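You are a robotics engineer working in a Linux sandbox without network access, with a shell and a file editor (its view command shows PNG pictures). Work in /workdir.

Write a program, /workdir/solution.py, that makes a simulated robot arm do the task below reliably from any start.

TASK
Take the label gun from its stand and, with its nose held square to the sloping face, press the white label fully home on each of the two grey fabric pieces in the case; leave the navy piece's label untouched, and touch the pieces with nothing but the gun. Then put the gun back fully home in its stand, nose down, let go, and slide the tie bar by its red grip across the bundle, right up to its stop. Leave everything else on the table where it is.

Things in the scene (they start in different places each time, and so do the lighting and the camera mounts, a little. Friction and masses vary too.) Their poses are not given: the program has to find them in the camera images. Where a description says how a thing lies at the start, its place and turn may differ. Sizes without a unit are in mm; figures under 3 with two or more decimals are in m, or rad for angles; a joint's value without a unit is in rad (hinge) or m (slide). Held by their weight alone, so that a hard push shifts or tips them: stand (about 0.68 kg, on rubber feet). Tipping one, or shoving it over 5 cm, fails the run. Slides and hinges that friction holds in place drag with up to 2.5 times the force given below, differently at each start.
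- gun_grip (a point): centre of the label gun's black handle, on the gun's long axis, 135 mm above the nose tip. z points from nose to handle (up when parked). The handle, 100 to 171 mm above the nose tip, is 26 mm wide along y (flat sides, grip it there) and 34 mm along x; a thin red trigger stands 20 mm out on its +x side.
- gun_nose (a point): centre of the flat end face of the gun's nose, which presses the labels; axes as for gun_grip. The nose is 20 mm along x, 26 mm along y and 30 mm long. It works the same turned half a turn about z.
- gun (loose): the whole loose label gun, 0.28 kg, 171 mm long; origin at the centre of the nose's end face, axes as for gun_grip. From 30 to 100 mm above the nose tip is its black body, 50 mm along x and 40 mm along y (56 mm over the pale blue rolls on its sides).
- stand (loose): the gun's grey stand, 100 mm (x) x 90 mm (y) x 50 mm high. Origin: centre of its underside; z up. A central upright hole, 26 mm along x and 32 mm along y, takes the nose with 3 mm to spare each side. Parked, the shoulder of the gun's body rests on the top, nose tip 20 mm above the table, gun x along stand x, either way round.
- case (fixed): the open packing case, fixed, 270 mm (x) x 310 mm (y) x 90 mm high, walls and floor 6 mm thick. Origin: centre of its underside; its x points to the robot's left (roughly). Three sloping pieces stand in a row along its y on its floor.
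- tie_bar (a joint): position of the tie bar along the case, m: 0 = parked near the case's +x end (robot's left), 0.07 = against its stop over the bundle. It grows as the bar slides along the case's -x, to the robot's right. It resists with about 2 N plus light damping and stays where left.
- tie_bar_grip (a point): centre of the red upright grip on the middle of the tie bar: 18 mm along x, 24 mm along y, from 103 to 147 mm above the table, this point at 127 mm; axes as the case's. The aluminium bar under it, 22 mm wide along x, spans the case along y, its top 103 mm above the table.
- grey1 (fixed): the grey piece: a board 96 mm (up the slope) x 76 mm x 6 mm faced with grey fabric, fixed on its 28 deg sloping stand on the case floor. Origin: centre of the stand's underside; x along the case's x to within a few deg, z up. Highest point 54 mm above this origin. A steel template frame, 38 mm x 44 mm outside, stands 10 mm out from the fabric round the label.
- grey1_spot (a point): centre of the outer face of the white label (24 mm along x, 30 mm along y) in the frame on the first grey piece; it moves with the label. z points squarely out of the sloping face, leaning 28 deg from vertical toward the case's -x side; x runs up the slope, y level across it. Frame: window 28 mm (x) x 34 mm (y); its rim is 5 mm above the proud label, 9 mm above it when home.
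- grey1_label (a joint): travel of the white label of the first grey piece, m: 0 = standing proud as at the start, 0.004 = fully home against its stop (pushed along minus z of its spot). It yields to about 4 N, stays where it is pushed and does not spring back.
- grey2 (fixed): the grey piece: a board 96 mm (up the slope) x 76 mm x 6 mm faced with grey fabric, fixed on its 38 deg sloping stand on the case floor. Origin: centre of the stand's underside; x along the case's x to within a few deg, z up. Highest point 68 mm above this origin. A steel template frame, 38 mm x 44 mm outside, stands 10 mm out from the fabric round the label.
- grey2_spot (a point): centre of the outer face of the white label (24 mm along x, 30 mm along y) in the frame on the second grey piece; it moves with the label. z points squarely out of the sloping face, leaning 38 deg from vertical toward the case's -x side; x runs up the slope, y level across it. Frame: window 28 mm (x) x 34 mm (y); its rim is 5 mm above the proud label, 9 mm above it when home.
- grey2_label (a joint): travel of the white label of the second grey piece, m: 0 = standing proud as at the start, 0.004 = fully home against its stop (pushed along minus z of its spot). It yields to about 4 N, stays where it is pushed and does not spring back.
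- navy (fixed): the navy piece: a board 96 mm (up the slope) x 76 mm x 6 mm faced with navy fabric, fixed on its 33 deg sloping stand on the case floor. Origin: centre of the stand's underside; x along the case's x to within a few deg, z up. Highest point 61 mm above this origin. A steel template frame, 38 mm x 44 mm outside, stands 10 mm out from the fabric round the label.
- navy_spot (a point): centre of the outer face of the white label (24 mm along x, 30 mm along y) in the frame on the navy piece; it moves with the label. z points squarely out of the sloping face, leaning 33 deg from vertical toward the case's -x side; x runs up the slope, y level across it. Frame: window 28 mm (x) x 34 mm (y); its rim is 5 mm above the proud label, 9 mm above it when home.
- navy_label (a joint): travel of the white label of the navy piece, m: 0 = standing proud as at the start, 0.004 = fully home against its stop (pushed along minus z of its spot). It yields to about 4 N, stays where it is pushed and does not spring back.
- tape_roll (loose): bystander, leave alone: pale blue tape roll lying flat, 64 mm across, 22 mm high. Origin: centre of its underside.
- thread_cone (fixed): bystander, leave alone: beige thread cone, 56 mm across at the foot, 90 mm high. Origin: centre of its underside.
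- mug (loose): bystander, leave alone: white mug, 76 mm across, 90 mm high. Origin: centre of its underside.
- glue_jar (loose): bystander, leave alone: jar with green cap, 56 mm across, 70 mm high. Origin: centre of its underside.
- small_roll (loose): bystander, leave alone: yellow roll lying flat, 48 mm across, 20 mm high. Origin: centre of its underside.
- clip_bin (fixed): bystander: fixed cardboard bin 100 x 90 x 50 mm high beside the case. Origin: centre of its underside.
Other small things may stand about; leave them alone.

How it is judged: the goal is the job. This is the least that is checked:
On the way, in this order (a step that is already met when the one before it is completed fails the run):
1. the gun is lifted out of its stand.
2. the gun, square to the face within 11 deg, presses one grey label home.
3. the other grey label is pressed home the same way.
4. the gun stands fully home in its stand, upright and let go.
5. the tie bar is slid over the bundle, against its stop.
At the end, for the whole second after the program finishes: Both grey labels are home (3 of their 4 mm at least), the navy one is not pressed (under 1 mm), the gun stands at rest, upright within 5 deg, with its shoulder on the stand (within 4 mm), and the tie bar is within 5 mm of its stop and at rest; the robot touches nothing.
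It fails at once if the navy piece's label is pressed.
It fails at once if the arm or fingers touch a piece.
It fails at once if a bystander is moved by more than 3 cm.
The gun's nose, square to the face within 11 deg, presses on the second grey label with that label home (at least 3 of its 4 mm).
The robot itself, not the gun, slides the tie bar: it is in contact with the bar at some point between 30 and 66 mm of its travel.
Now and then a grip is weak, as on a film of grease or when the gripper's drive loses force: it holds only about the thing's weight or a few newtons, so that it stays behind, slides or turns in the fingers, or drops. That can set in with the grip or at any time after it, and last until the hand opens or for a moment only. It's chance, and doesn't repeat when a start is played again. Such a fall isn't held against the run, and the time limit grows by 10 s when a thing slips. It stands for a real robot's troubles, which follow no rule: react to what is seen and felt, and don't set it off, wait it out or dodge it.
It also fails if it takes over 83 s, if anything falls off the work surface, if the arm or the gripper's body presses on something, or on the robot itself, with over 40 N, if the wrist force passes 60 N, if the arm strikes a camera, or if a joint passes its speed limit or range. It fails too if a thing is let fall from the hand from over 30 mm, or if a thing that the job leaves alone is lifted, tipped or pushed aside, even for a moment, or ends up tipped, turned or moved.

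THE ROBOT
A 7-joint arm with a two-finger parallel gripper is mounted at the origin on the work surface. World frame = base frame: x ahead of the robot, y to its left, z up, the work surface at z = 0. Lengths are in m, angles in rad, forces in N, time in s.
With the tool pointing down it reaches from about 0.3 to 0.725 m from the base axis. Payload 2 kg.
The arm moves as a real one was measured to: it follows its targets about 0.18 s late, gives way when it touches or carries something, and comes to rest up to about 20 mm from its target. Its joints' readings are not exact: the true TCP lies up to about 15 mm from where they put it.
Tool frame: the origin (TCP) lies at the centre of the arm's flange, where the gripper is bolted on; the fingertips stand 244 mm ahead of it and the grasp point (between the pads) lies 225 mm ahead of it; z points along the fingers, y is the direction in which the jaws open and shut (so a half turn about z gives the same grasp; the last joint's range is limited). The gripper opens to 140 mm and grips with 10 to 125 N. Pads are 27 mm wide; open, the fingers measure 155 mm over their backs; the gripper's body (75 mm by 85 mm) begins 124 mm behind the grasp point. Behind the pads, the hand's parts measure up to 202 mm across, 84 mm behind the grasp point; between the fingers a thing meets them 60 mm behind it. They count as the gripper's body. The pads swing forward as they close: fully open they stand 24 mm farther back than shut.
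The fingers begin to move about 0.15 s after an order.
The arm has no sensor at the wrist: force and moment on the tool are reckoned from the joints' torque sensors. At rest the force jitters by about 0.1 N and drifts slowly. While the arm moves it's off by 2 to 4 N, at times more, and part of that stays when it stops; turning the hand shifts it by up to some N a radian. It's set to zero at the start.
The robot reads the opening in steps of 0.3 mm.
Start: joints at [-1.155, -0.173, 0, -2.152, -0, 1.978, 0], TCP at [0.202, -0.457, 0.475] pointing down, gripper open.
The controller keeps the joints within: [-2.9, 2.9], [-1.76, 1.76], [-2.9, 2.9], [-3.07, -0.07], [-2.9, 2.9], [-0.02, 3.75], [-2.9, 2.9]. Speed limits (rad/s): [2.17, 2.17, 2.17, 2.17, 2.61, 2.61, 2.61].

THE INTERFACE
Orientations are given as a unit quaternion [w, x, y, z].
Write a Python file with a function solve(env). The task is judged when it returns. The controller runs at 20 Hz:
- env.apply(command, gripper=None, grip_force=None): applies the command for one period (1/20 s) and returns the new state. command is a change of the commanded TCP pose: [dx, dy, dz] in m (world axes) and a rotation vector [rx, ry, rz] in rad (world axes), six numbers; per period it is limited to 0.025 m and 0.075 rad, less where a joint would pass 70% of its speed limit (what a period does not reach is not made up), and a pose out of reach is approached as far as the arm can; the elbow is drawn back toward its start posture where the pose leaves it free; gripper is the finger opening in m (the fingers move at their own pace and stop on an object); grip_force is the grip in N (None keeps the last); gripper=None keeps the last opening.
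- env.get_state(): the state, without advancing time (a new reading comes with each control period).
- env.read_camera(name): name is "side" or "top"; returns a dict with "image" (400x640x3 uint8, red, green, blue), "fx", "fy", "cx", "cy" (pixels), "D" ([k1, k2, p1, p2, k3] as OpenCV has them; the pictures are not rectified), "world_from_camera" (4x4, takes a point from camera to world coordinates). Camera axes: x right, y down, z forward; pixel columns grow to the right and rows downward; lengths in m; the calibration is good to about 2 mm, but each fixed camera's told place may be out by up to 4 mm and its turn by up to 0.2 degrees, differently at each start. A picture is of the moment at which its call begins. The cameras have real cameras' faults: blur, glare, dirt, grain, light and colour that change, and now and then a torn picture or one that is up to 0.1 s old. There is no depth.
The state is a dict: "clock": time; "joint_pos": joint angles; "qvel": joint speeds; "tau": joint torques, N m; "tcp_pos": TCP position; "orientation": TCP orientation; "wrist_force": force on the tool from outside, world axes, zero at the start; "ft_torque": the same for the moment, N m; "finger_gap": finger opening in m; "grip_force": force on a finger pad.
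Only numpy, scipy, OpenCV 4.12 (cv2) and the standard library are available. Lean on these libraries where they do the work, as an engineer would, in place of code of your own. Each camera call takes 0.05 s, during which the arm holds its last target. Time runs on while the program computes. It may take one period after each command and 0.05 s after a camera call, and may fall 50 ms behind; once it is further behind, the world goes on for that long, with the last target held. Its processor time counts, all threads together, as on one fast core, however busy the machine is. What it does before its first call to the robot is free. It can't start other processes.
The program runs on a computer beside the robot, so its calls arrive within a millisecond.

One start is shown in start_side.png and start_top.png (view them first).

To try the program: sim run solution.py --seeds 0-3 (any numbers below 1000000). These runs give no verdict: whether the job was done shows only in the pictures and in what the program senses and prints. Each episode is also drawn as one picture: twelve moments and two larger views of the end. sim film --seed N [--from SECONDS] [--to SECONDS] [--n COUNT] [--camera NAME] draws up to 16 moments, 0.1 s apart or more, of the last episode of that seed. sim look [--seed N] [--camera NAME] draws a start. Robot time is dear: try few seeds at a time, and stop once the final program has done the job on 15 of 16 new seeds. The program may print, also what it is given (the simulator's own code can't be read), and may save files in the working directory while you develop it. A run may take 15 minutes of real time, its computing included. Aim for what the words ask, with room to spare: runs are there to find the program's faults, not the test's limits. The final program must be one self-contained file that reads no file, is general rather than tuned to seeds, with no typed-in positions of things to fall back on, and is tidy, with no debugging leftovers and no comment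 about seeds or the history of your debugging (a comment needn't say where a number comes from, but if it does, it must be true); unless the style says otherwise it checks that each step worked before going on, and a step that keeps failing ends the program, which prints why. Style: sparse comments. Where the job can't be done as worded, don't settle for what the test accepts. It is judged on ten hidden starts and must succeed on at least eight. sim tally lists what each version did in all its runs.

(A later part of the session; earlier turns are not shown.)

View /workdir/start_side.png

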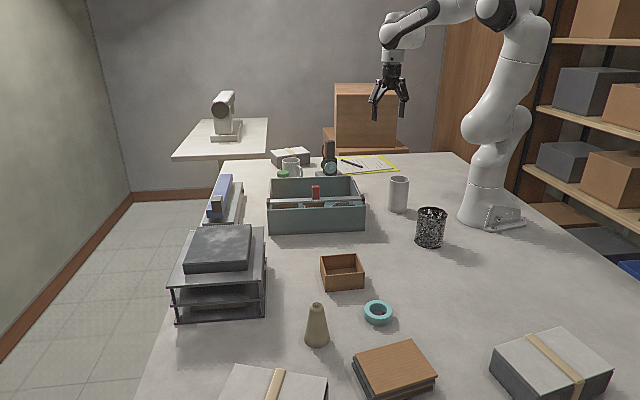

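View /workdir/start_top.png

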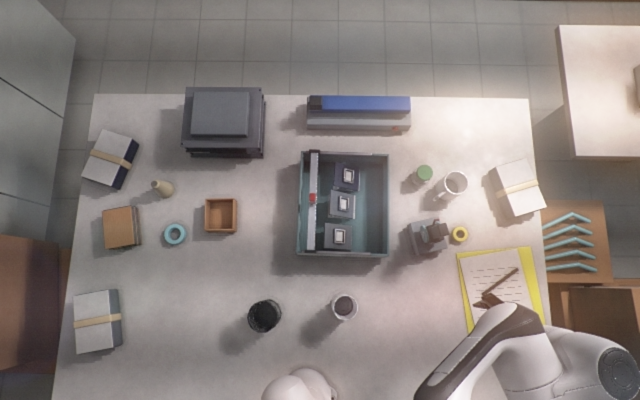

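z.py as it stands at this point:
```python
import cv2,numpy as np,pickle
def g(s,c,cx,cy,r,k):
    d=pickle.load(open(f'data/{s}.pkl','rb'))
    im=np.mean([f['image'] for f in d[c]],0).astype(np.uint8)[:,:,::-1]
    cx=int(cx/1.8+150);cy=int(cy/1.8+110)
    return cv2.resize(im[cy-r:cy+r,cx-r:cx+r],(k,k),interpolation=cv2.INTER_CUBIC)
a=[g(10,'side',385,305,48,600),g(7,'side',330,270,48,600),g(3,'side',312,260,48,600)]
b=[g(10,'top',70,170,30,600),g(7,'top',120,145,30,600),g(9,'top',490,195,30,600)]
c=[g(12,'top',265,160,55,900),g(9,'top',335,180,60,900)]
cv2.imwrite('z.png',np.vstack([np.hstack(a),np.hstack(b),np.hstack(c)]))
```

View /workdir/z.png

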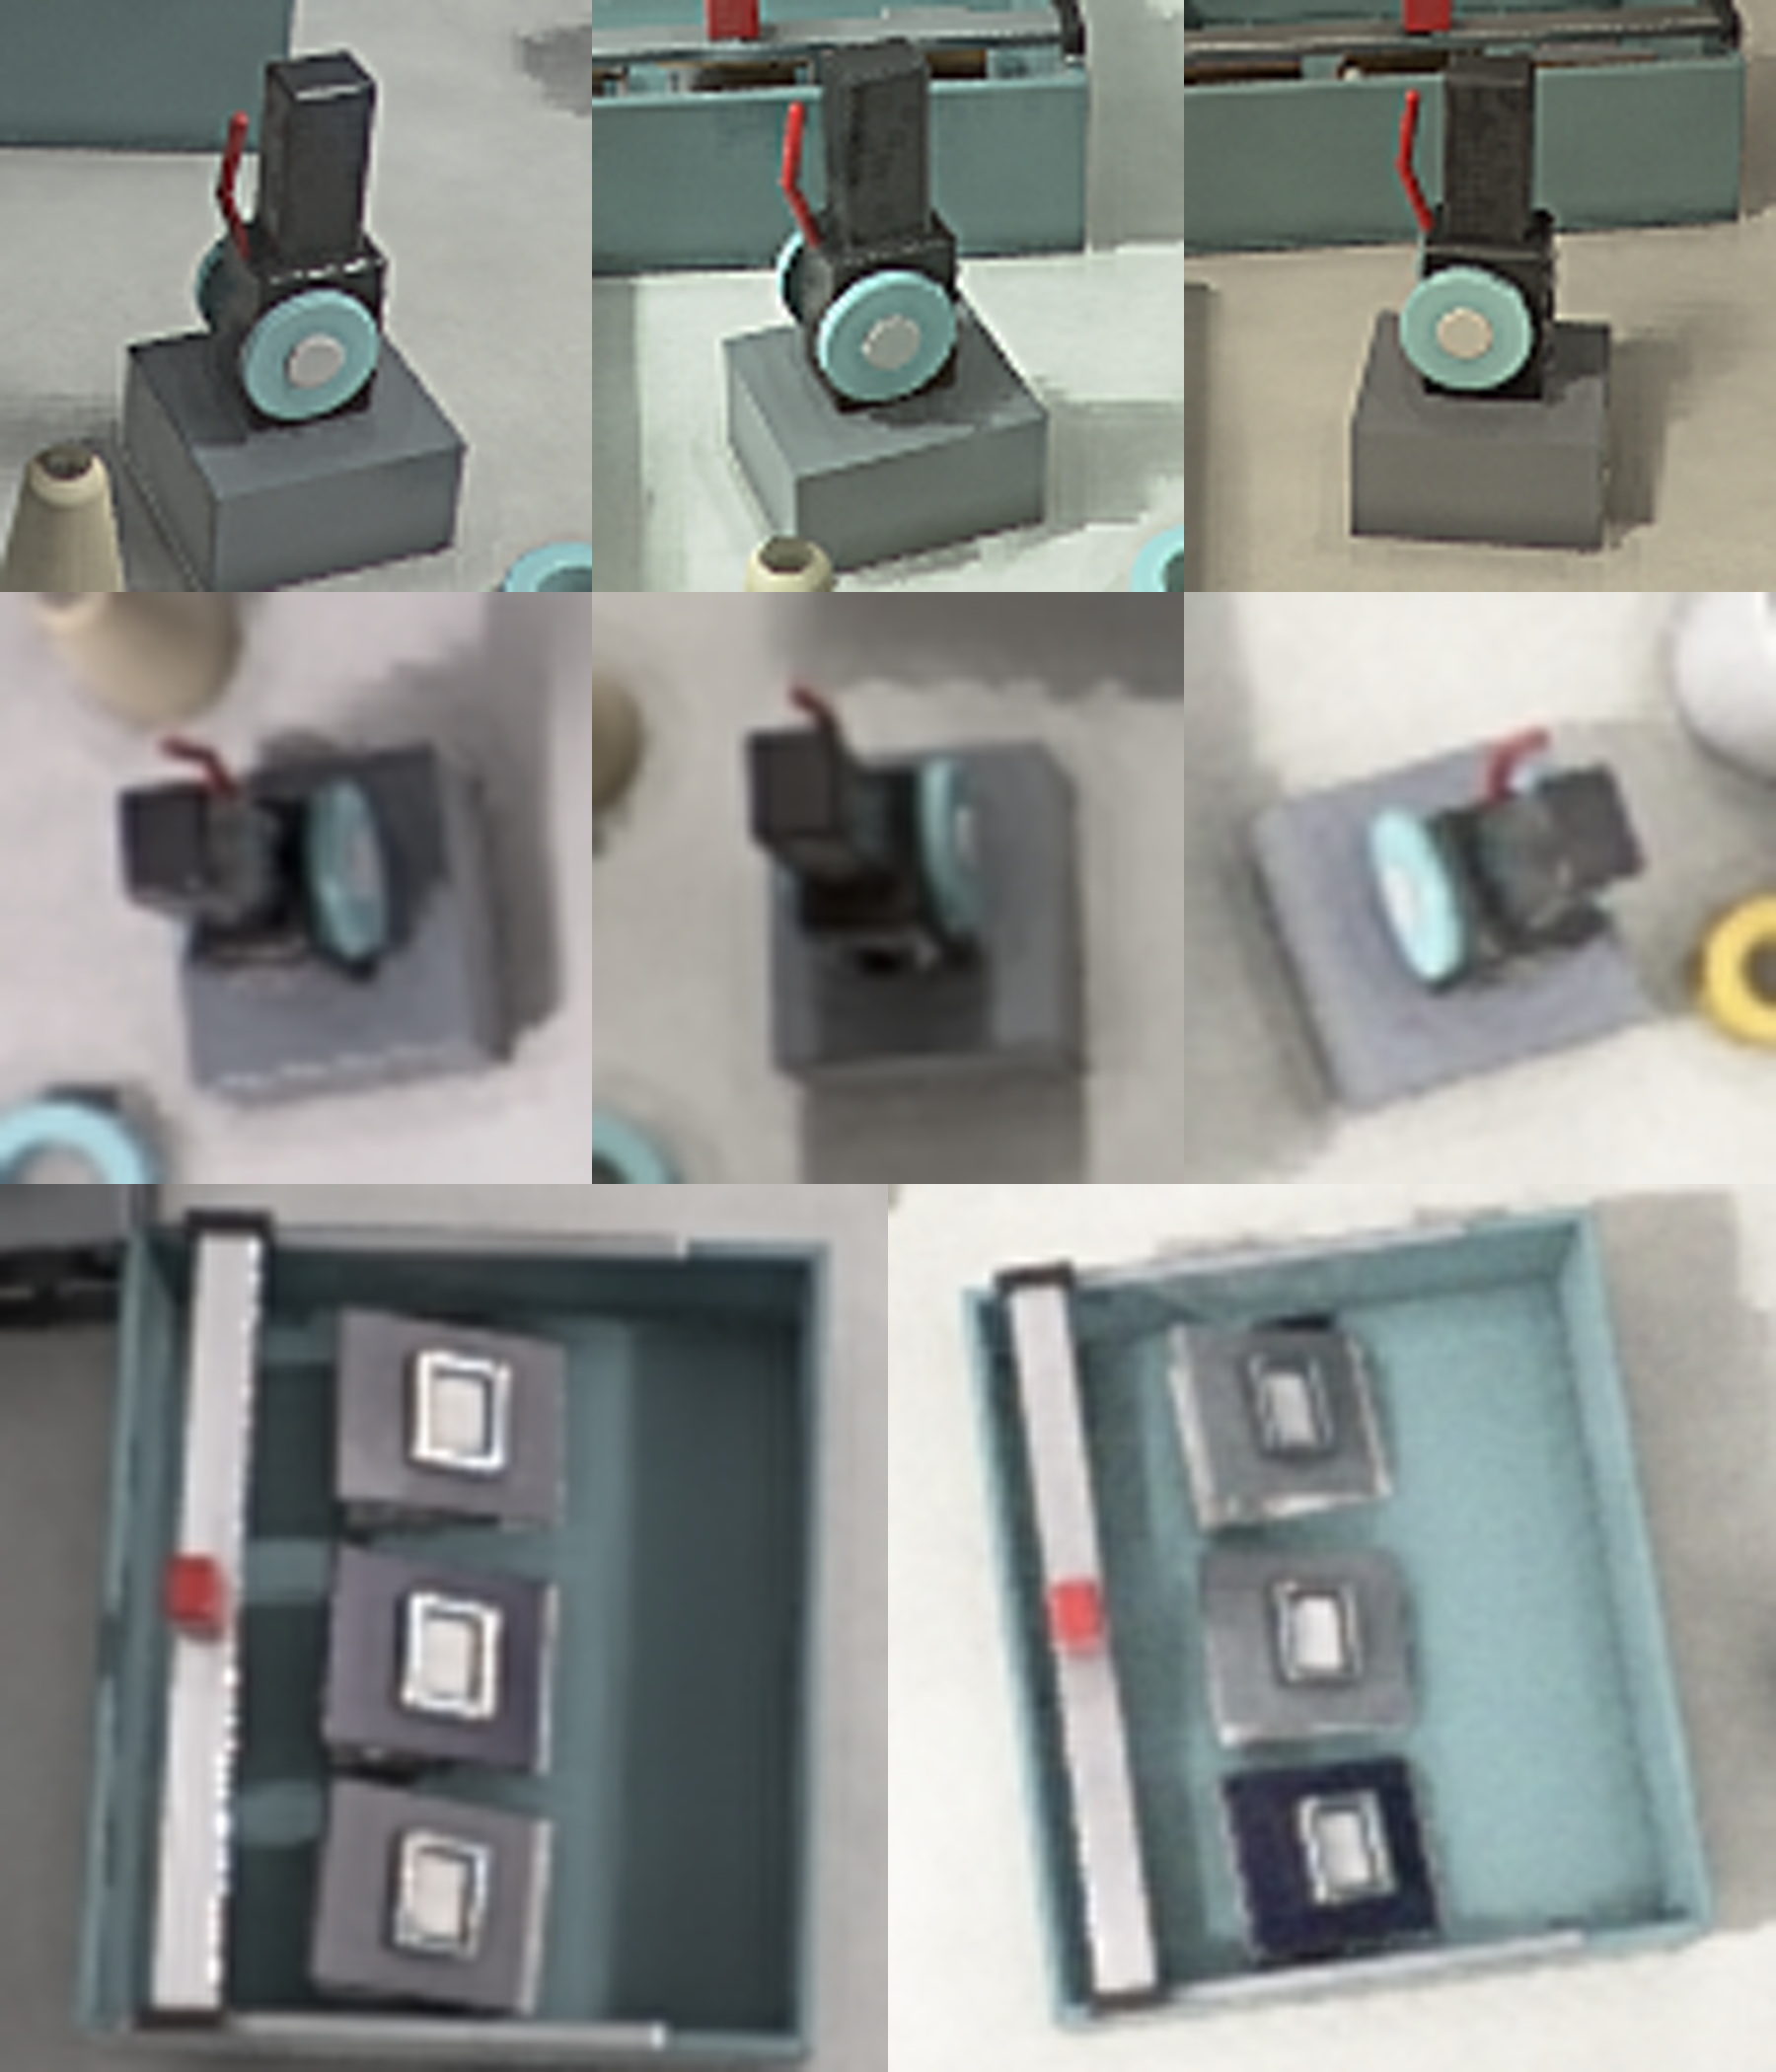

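```bash
cd /workdir; cat > vis.py <<'E'
import cv2
import numpy as np
from scipy.spatial.transform import Rotation as Rot

cv2.setNumThreads(1)
MM = 1e-3
UP = np.array([0.0, 0.0, 1.0])


def pose(p=(0, 0, 0), r=(0, 0, 0)):
    T = np.eye(4)
    T[:3, :3] = cv2.Rodrigues(np.array(r, float))[0]
    T[:3, 3] = p
    return T


def planar(x, y, yaw, z=0.0):
    return pose((x, y, z), (0, 0, yaw))


def carry(T, pts):
    return np.asarray(pts) @ T[:3, :3].T + T[:3, 3]


def yaw_of(T):
    return np.arctan2(T[1, 0], T[0, 0])


def turn(A, B):
    """Rotation vector, in world axes, that takes A's orientation to B's."""
    return Rot.from_matrix(B[:3, :3] @ A[:3, :3].T).as_rotvec()


class View:
    """A picture with its calibration."""

    def __init__(self, shots, shift=(0, 0, 0)):
        s = shots[0]
        stack = [x["image"] for x in shots]
        if len(stack) >= 3:
            a, b, c = stack[:3]
            stack = [cv2.max(cv2.min(a, b), cv2.min(cv2.max(a, b), c))]
        self.image = np.mean(stack, 0, dtype=np.float32) / 255
        self.f = np.array([s["fx"], s["fy"]])
        self.c = np.array([s["cx"], s["cy"]])
        self.D = np.array(s["D"], float)
        self.R = np.array(s["world_from_camera"])[:3, :3]
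        self.eye = np.array(s["world_from_camera"])[:3, 3] + shift
        self.before = None

    def project(self, pts):
        q = (np.asarray(pts) - self.eye) @ self.R
        x, y = q[..., 0] / q[..., 2], q[..., 1] / q[..., 2]
        k1, k2, p1, p2, k3 = self.D
        r = x * x + y * y
        g = 1 + r * (k1 + r * (k2 + r * k3))
        return np.stack([x * g + 2 * p1 * x * y + p2 * (r + 2 * x * x),
                         y * g + 2 * p2 * x * y + p1 * (r + 2 * y * y)], -1) * self.f + self.c

    def sample(self, image, pts):
        uv = self.project(pts).astype(np.float32)
        return cv2.remap(image, uv, None, cv2.INTER_LINEAR, borderMode=cv2.BORDER_REPLICATE)


class Part:
    """A convex prism: two matching rings of corners, in mm. Lower layers are drawn first."""

    def __init__(self, ring0, ring1, layer=0, smooth=False, ignore=False):
        n = len(ring0)
        self.verts = np.vstack([ring0, ring1]) * MM
        self.faces = [np.arange(n), np.arange(n, 2 * n)]
        self.faces += [np.array([i, (i + 1) % n, n + (i + 1) % n, n + i]) for i in range(n)]
        self.shade = np.array([0, 1] + [2 if smooth else 2 + i for i in range(n)])
        self.centre = self.verts.mean(0)
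        self.mids = np.array([self.verts[f].mean(0) for f in self.faces])
        normals = np.array([np.cross(self.verts[f[1]] - self.verts[f[0]], self.verts[f[2]] - self.verts[f[1]])
                            for f in self.faces])
        self.normals = normals * np.sign(np.sum(normals * (self.mids - self.centre), 1))[:, None]
        self.layer, self.ignore = layer, ignore


def box(x, y, z, **kw):
    ring = [(x[0], y[0]), (x[1], y[0]), (x[1], y[1]), (x[0], y[1])]
    return Part([(a, b, z[0]) for a, b in ring], [(a, b, z[1]) for a, b in ring], **kw)


def disc(x, z, radius, y, **kw):
    t = np.arange(20) * np.pi / 10
    return Part(*[np.c_[x + radius * np.cos(t), np.full(20, v), z + radius * np.sin(t)] for v in y],
                smooth=True, **kw)


def rod(a, b, half):
    ring = np.array([(-half, -half, 0), (half, -half, 0), (half, half, 0), (-half, half, 0)])
    return Part(ring + a, ring + b, smooth=True)


def gun_parts(dx=6, dz=66, dr=29, hr=11, t=(23, 100, 35, 126, 32, 158)):
    parts = [box((-10, 10), (-13, 13), (0, 30)), box((-25, 25), (-20, 20), (30, 100)),
             box((-17, 17), (-13, 13), (100, 171)),
             rod((t[0], 0, t[1]), (t[2], 0, t[3]), 2.5), rod((t[2], 0, t[3]), (t[4], 0, t[5]), 2.5)]
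    for s in (-1, 1):
        parts += [disc(dx, dz, dr, (20 * s, 27 * s)), disc(dx, dz, hr, (27 * s, 28 * s))]
    return parts


def piece_parts(ox=0, oy=0):
    """Origin: centre of the fabric face."""
    return [box((-48 + ox, 48 + ox), (-38 + oy, 38 + oy), (-6, 0), layer=-1),
            box((-12, 12), (-15, 15), (0, 5), smooth=True),
            box((-19, -14), (-22, 22), (0, 10)), box((14, 19), (-22, 22), (0, 10)),
            box((-14, 14), (-22, -17), (0, 10)), box((-14, 14), (17, 22), (0, 10))]


def case_parts():
    return [box((-135, 135), (-155, 155), (0, 6), layer=-2),
            box((-135, -129), (-155, 155), (0, 90), layer=-1), box((129, 135), (-155, 155), (0, 90)),
            box((-129, 129), (-155, -149), (0, 90), layer=-1), box((-129, 129), (149, 155), (0, 90), layer=-1)]


def bar_parts(w=150, e=163, ew=16):
    return [box((-11, 11), (-w, w), (95, 103), layer=1), box((-9, 9), (-12, 12), (103, 147), layer=3),
            box((-ew, ew), (-e, -w), (85, 105), layer=2), box((-ew, ew), (w, e), (85, 105), layer=2)]


class Patch:
    """The piece of a picture round a model, and that model drawn into it."""

    def __init__(self, view, items, blur, fine, margin=7):
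        uv = view.project(np.vstack([carry(T, p.verts) for parts, T in items for p in parts if not p.ignore]))
        size = view.image.shape[1::-1]
        self.lo = np.clip(np.floor(uv.min(0)).astype(int) - margin, 0, np.subtract(size, 8))
        hi = np.clip(np.ceil(uv.max(0)).astype(int) + margin, self.lo + 8, size)
        self.cut = np.s_[self.lo[1]:hi[1], self.lo[0]:hi[0]]
        self.view, self.blur, self.fine = view, blur, fine
        self.image = view.image[self.cut]
        self.h, self.w = self.image.shape[:2]

    def draw(self, items):
        """Fine map of face numbers: 0 is background, 255 is not modelled."""
        ids = np.zeros((self.h * self.fine, self.w * self.fine), np.uint8)
        queue, first = [], 1
        for parts, T in items:
            eye = (self.view.eye - T[:3, 3]) @ T[:3, :3]
            uv = self.view.project(carry(T, np.vstack([p.verts for p in parts])))
            uv = np.rint(((uv - self.lo + 0.5) * self.fine - 0.5) * 16).astype(np.int32)
            for p in parts:
                queue.append((p.layer, -np.linalg.norm(p.centre - eye), first, p, uv[:len(p.verts)], eye))
                uv = uv[len(p.verts):]
                first += p.shade[-1] + 1
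        for _, _, first, p, uv, eye in sorted(queue, key=lambda q: q[:3]):
            for i in np.flatnonzero(np.einsum("ij,ij->i", p.normals, eye - p.mids) > 0):
                cv2.fillConvexPoly(ids, uv[p.faces[i]], 255 if p.ignore else int(first + p.shade[i]), shift=4)
        return ids

    def soften(self, a):
        return cv2.GaussianBlur(a, (0, 0), self.blur).reshape(self.h, self.w, -1)

    def paint(self, ids):
        rgba = cv2.LUT(cv2.merge([ids] * 4), self.palette)
        rgba = self.soften(cv2.resize(rgba, (self.w, self.h), interpolation=cv2.INTER_AREA).astype(np.float32) / 255)
        return rgba[..., :3] + rgba[..., 3:] * self.ground

    def learn(self, ids, scale):
        """Estimates the background and each face's colour; sets the residual and its weights."""
        h, w, n = self.h, self.w, self.fine
        used = np.flatnonzero(np.bincount(np.r_[ids.ravel(), 0, 255], minlength=256))
        index = np.zeros(256, np.int32)
        index[used] = np.arange(len(used))
        cell = (np.arange(h * n) // n * w)[:, None] + np.arange(w * n) // n
        cover = np.bincount((cell * len(used) + index[ids]).ravel(), minlength=h * w * len(used))
        cover = self.soften((cover / n ** 2).astype(np.float32).reshape(h, w, -1))
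        outside, hidden, faces = cover[..., 0], cover[..., -1], cover[..., 1:-1].reshape(h * w, -1)
        clear = cv2.erode((outside > 0.97).astype(np.float32), np.ones((2, 2), np.uint8))[..., None]
        before = np.ones_like(self.image) if self.view.before is None else self.view.before[self.cut] + 0.02

        def spread(a):
            return cv2.GaussianBlur(a, (0, 0), 1.5) + 1e-3 * cv2.blur(a, (15, 15)) + 1e-7

        self.ground = before * spread(self.image * clear) / spread(before * clear)
        target = (self.image - outside[..., None] * self.ground).reshape(-1, 3)
        live = ((outside < 0.995) & (hidden < 0.03)).ravel().astype(np.float32)
        weight = live
        mean = (faces.T @ self.image.reshape(-1, 3)) / (faces.sum(0)[:, None] + 1e-6)
        for _ in range(2):
            A = faces * weight[:, None]
            colour = np.linalg.solve(A.T @ faces + 0.05 * np.eye(faces.shape[1]), A.T @ target + 0.05 * mean)
            colour = np.clip(colour, 0, 1).astype(np.float32)
            self.residual = target - faces @ colour
            error = np.mean(self.residual ** 2, 1) / scale ** 2
            weight = live / (1 + error)
        self.weight, self.live = weight, live
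        self.cost = np.sum(live * np.log1p(error))
        self.palette = np.zeros((256, 1, 4), np.uint8)
        self.palette[used[1:-1], 0, :3] = np.rint(colour * 255)
        self.palette[0, 0, 3] = 255


def fit(views, scene, x0, steps, sigma, rounds=6, fine=4, scale=0.06, blurs=(0.9, 0.6), margin=7):
    """Gauss-Newton fit of scene(x, view number) -> [(parts, pose)] to the pictures, with a prior about x0."""
    x = np.array(x0, float)
    steps, prior = np.array(steps, float), 1 / np.array(sigma, float) ** 2
    patches = [Patch(v, scene(x, k), blurs[k], fine, margin) for k, v in enumerate(views)]
    for _ in range(rounds):
        H, g = np.diag(prior), prior * (x0 - x)
        for k, patch in enumerate(patches):
            ids = patch.draw(scene(x, k))
            patch.learn(ids, scale)
            J = np.array([(patch.paint(patch.draw(scene(x + d, k))) - patch.paint(patch.draw(scene(x - d, k)))).ravel()
                          for d in np.diag(steps / 2)]) / steps[:, None]
            JW = J * np.repeat(patch.weight, 3) / (scale ** 2 * 12)
            H += JW @ J.T
            g += JW @ patch.residual.ravel()
        dx = 1.4 * np.linalg.solve(H, g)
        x += dx
        if np.all(np.abs(dx) < 0.1 * steps):
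            break
    return x, patches, H


def balanced(view):
    """The picture with the table top scaled to white."""
    x, y = np.meshgrid(np.linspace(0.25, 0.7, 30), np.linspace(-0.5, 0.5, 50))
    table = view.sample(view.image, np.dstack([x, y, 0 * x])).reshape(-1, 3)
    grey = table.sum(1)
    lo, hi = np.percentile(grey, (45, 80))
    return view.image / np.median(table[(grey >= lo) & (grey <= hi)], 0)


def tealness(rgb):
    return (np.minimum(rgb[..., 1], rgb[..., 2]) - rgb[..., 0]) / (rgb.mean(-1) + 0.15)


def redness(rgb):
    return (rgb[..., 0] - np.maximum(rgb[..., 1], rgb[..., 2])) / (rgb.mean(-1) + 0.15)


def grid(T, xs, ys):
    x, y = np.meshgrid(xs, ys, indexing="ij")
    return carry(T, np.dstack([x, y, 0 * x]))


def spot_case(top):
    """Rough case pose: the teal rectangle of its size, with the red grip near its +x end."""
    rgb = balanced(top)
    teal, red = np.clip(tealness(rgb), -0.02, 0.08), np.clip(redness(rgb), 0, 0.4)
    cell, best = 0.005, None
    axis = np.arange(-80, 81) * cell
    for yaw in np.radians(np.arange(60, 121, 2)):
        T = planar(0.5, 0, yaw, 0.09)
        pts = grid(T, axis, axis)
        t = top.sample(teal, pts)
        outer, whole, core = (cv2.boxFilter(t, -1, (63 + k, 55 + k), normalize=False) for k in (8, 0, -10))
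        score = ((whole - core) - (outer - whole) + 0.3 * core)[35:-35, 35:-35]
        i, j = np.unravel_index(score.argmax(), score.shape)
        if best is None or score[i, j] > best[0]:
            best = score[i, j], *pts[i + 35, j + 35, :2], yaw
    return np.array(best[1:])
E
cat > dev.py <<'E'
import pickle,time
from vis import *
np.set_printoptions(precision=4,suppress=True,linewidth=160)
def load(s):
    d=pickle.load(open(f'data/{s}.pkl','rb'))
    return View(d['top']),View(d['side'])
def show(patch,items,k=6):
    ids=patch.draw(items); patch.learn(ids,0.06)
    up=lambda a:cv2.resize(np.clip(a*255,0,255).astype(np.uint8),None,fx=k,fy=k,interpolation=cv2.INTER_CUBIC)
    a=up(patch.image); b=up(patch.paint(ids))
    e=cv2.resize(ids,a.shape[1::-1],interpolation=cv2.INTER_NEAREST)
    m=(e!=np.roll(e,1,0))|(e!=np.roll(e,1,1)); a[m]=(a[m]*0.5+np.array([127,127,0])).astype(np.uint8)
    return a[:,:,::-1],b[:,:,::-1]
def tile(ims,n,name='z.png'):
    h=max(i.shape[0] for i in ims);w=max(i.shape[1] for i in ims)
    ims=[cv2.copyMakeBorder(np.ascontiguousarray(i),0,h-i.shape[0],0,w-i.shape[1],0) for i in ims]
    while len(ims)%n: ims.append(0*ims[0])
    cv2.imwrite(name,np.vstack([np.hstack(ims[i:i+n]) for i in range(0,len(ims),n)]))
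E
cat > t1.py <<'E'
from dev import *
CASE=case_parts();BAR=bar_parts()
ims=[]
for s in range(28):
    top,side=load(s);t=time.process_time()
    c=spot_case(top);t1=time.process_time()
    def scene(x,k):
        T=planar(*x[:3])
        if k: T=pose(-x[4:7])@T
        return [(CASE,T),(BAR,T@pose((x[3],0,0)))]
    x,P,H=fit([top,side],scene,np.r_[c,.1,0,0,0],[.002,.002,.012,.002,.002,.002,.002],[.02,.02,.1,.02,.005,.005,.005],fine=3,rounds=10)
    print(s,c,x,round(t1-t,2),round(time.process_time()-t1,2))
    if s<6: ims+=[show(P[0],scene(x,0),4)[0],show(P[1],scene(x,1),4)[0]]
tile(ims,4)
E
export OMP_NUM_THREADS=1 OPENBLAS_NUM_THREADS=1; python3 t1.py
```

View /workdir/z.png

```text
0 [ 0.5391 -0.0374  1.3963] [ 0.5424 -0.0404  1.4046  0.099   0.0021 -0.0029  0.0023] 0.06 0.36
1 [0.5186 0.0834 1.7104] [ 0.5214  0.082   1.7248  0.1005 -0.0027  0.0038  0.0011] 0.05 0.5
2 [0.5764 0.0044 1.4312] [ 0.5784  0.0031  1.4305  0.1054  0.0015 -0.0058  0.0011] 0.05 0.4
3 [ 0.5626 -0.0729  1.6057] [ 0.5633 -0.0761  1.5963  0.1036 -0.0032 -0.0018 -0.0006] 0.06 0.41
4 [ 0.5722 -0.0253  1.4312] [ 0.5768 -0.0258  1.424   0.0954 -0.0032 -0.0014  0.0029] 0.06 0.51
5 [ 0.5378 -0.0787  1.6057] [ 0.5407 -0.0818  1.5865  0.1034 -0.0036 -0.0013  0.0017] 0.06 0.43
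6 [ 0.5439 -0.0316  1.5359] [ 0.5455 -0.0334  1.5282  0.0988 -0.0041 -0.0047 -0.0011] 0.06 0.41
7 [0.5723 0.03   1.501 ] [ 0.5725  0.0285  1.481   0.1003 -0.0077 -0.0014  0.0001] 0.05 0.49
8 [0.5615 0.0366 1.6755] [0.5664 0.0366 1.6707 0.1057 0.0033 0.0044 0.0008] 0.05 0.51
9 [ 0.5372 -0.0665  1.6755] [ 0.5404 -0.0676  1.6625  0.1009  0.0011 -0.0011  0.0029] 0.06 0.5
10 [ 0.5895 -0.0094  1.4661] [ 0.5912 -0.0105  1.4495  0.1049 -0.0011 -0.0005  0.0038] 0.06 0.41
11 [ 0.527  -0.0593  1.4312] [ 0.5307 -0.0618  1.4075  0.1009 -0.005  -0.0017 -0.0007] 0.05 0.47
12 [0.5594 0.039  1.4661] [ 0.5599  0.0379  1.4614  0.0935 -0.0019  0.0011 -0.0013] 0.06 0.46
13 [0.5922 0.0286 1.501 ] [ 0.5958  0.0244  1.4907  0.1007  0.0027 -0.0018 -0.0009] 0.06 0.44
14 [ 0.5628 -0.0236  1.6755] [ 0.5613 -0.0247  1.6942  0.0912 -0.0061  0.0026 -0.0005] 0.05 0.44
15 [0.5523 0.0128 1.4312] [ 0.5537  0.0107  1.4177  0.1037  0.0012 -0.0003  0.0012] 0.06 0.47
16 [ 0.5381 -0.0564  1.5359] [ 0.5406 -0.056   1.5178  0.1068  0.0007  0.0036  0.0002] 0.06 0.35
17 [ 0.5866 -0.0981  1.5359] [ 0.5875 -0.0998  1.5245  0.1055 -0.006   0.0007 -0.0028] 0.06 0.42
18 [ 0.592  -0.0281  1.4312] [ 0.5918 -0.0269  1.4293  0.1001 -0.0038  0.0006  0.0045] 0.06 0.44
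19 [ 0.5737 -0.0507  1.4312] [ 0.5772 -0.0523  1.4224  0.0995  0.0001  0.0038 -0.0015] 0.05 0.42
20 [ 0.565  -0.065   1.5708] [ 0.5709 -0.0671  1.5781  0.1054 -0.0023  0.003   0.0015] 0.05 0.4
21 [ 0.5291 -0.0445  1.4312] [ 0.5285 -0.0449  1.4293  0.0965  0.0003 -0.0009  0.002 ] 0.05 0.24
22 [ 0.5733 -0.045   1.6406] [ 0.5747 -0.0435  1.6226  0.0973 -0.0002  0.0005  0.0008] 0.06 0.45
23 [ 0.5538 -0.0126  1.4312] [ 0.5538 -0.0133  1.4437  0.0943 -0.0007 -0.0032  0.0006] 0.06 0.37
24 [0.53   0.005  1.5708] [ 0.5321  0.0023  1.5739  0.1007 -0.0046  0.0044 -0.0011] 0.06 0.44
25 [ 0.5968 -0.0934  1.5359] [ 0.6009 -0.095   1.5286  0.1024  0.0006  0.0003 -0.0009] 0.05 0.38
26 [ 0.5826 -0.0343  1.6406] [ 0.5802 -0.036   1.6422  0.1    -0.0071  0.0031  0.0037] 0.05 0.41
27 [ 0.5385 -0.0227  1.501 ] [ 0.5397 -0.0261  1.5135  0.1004  0.0059 -0.0066  0.0007] 0.05 0.41
```

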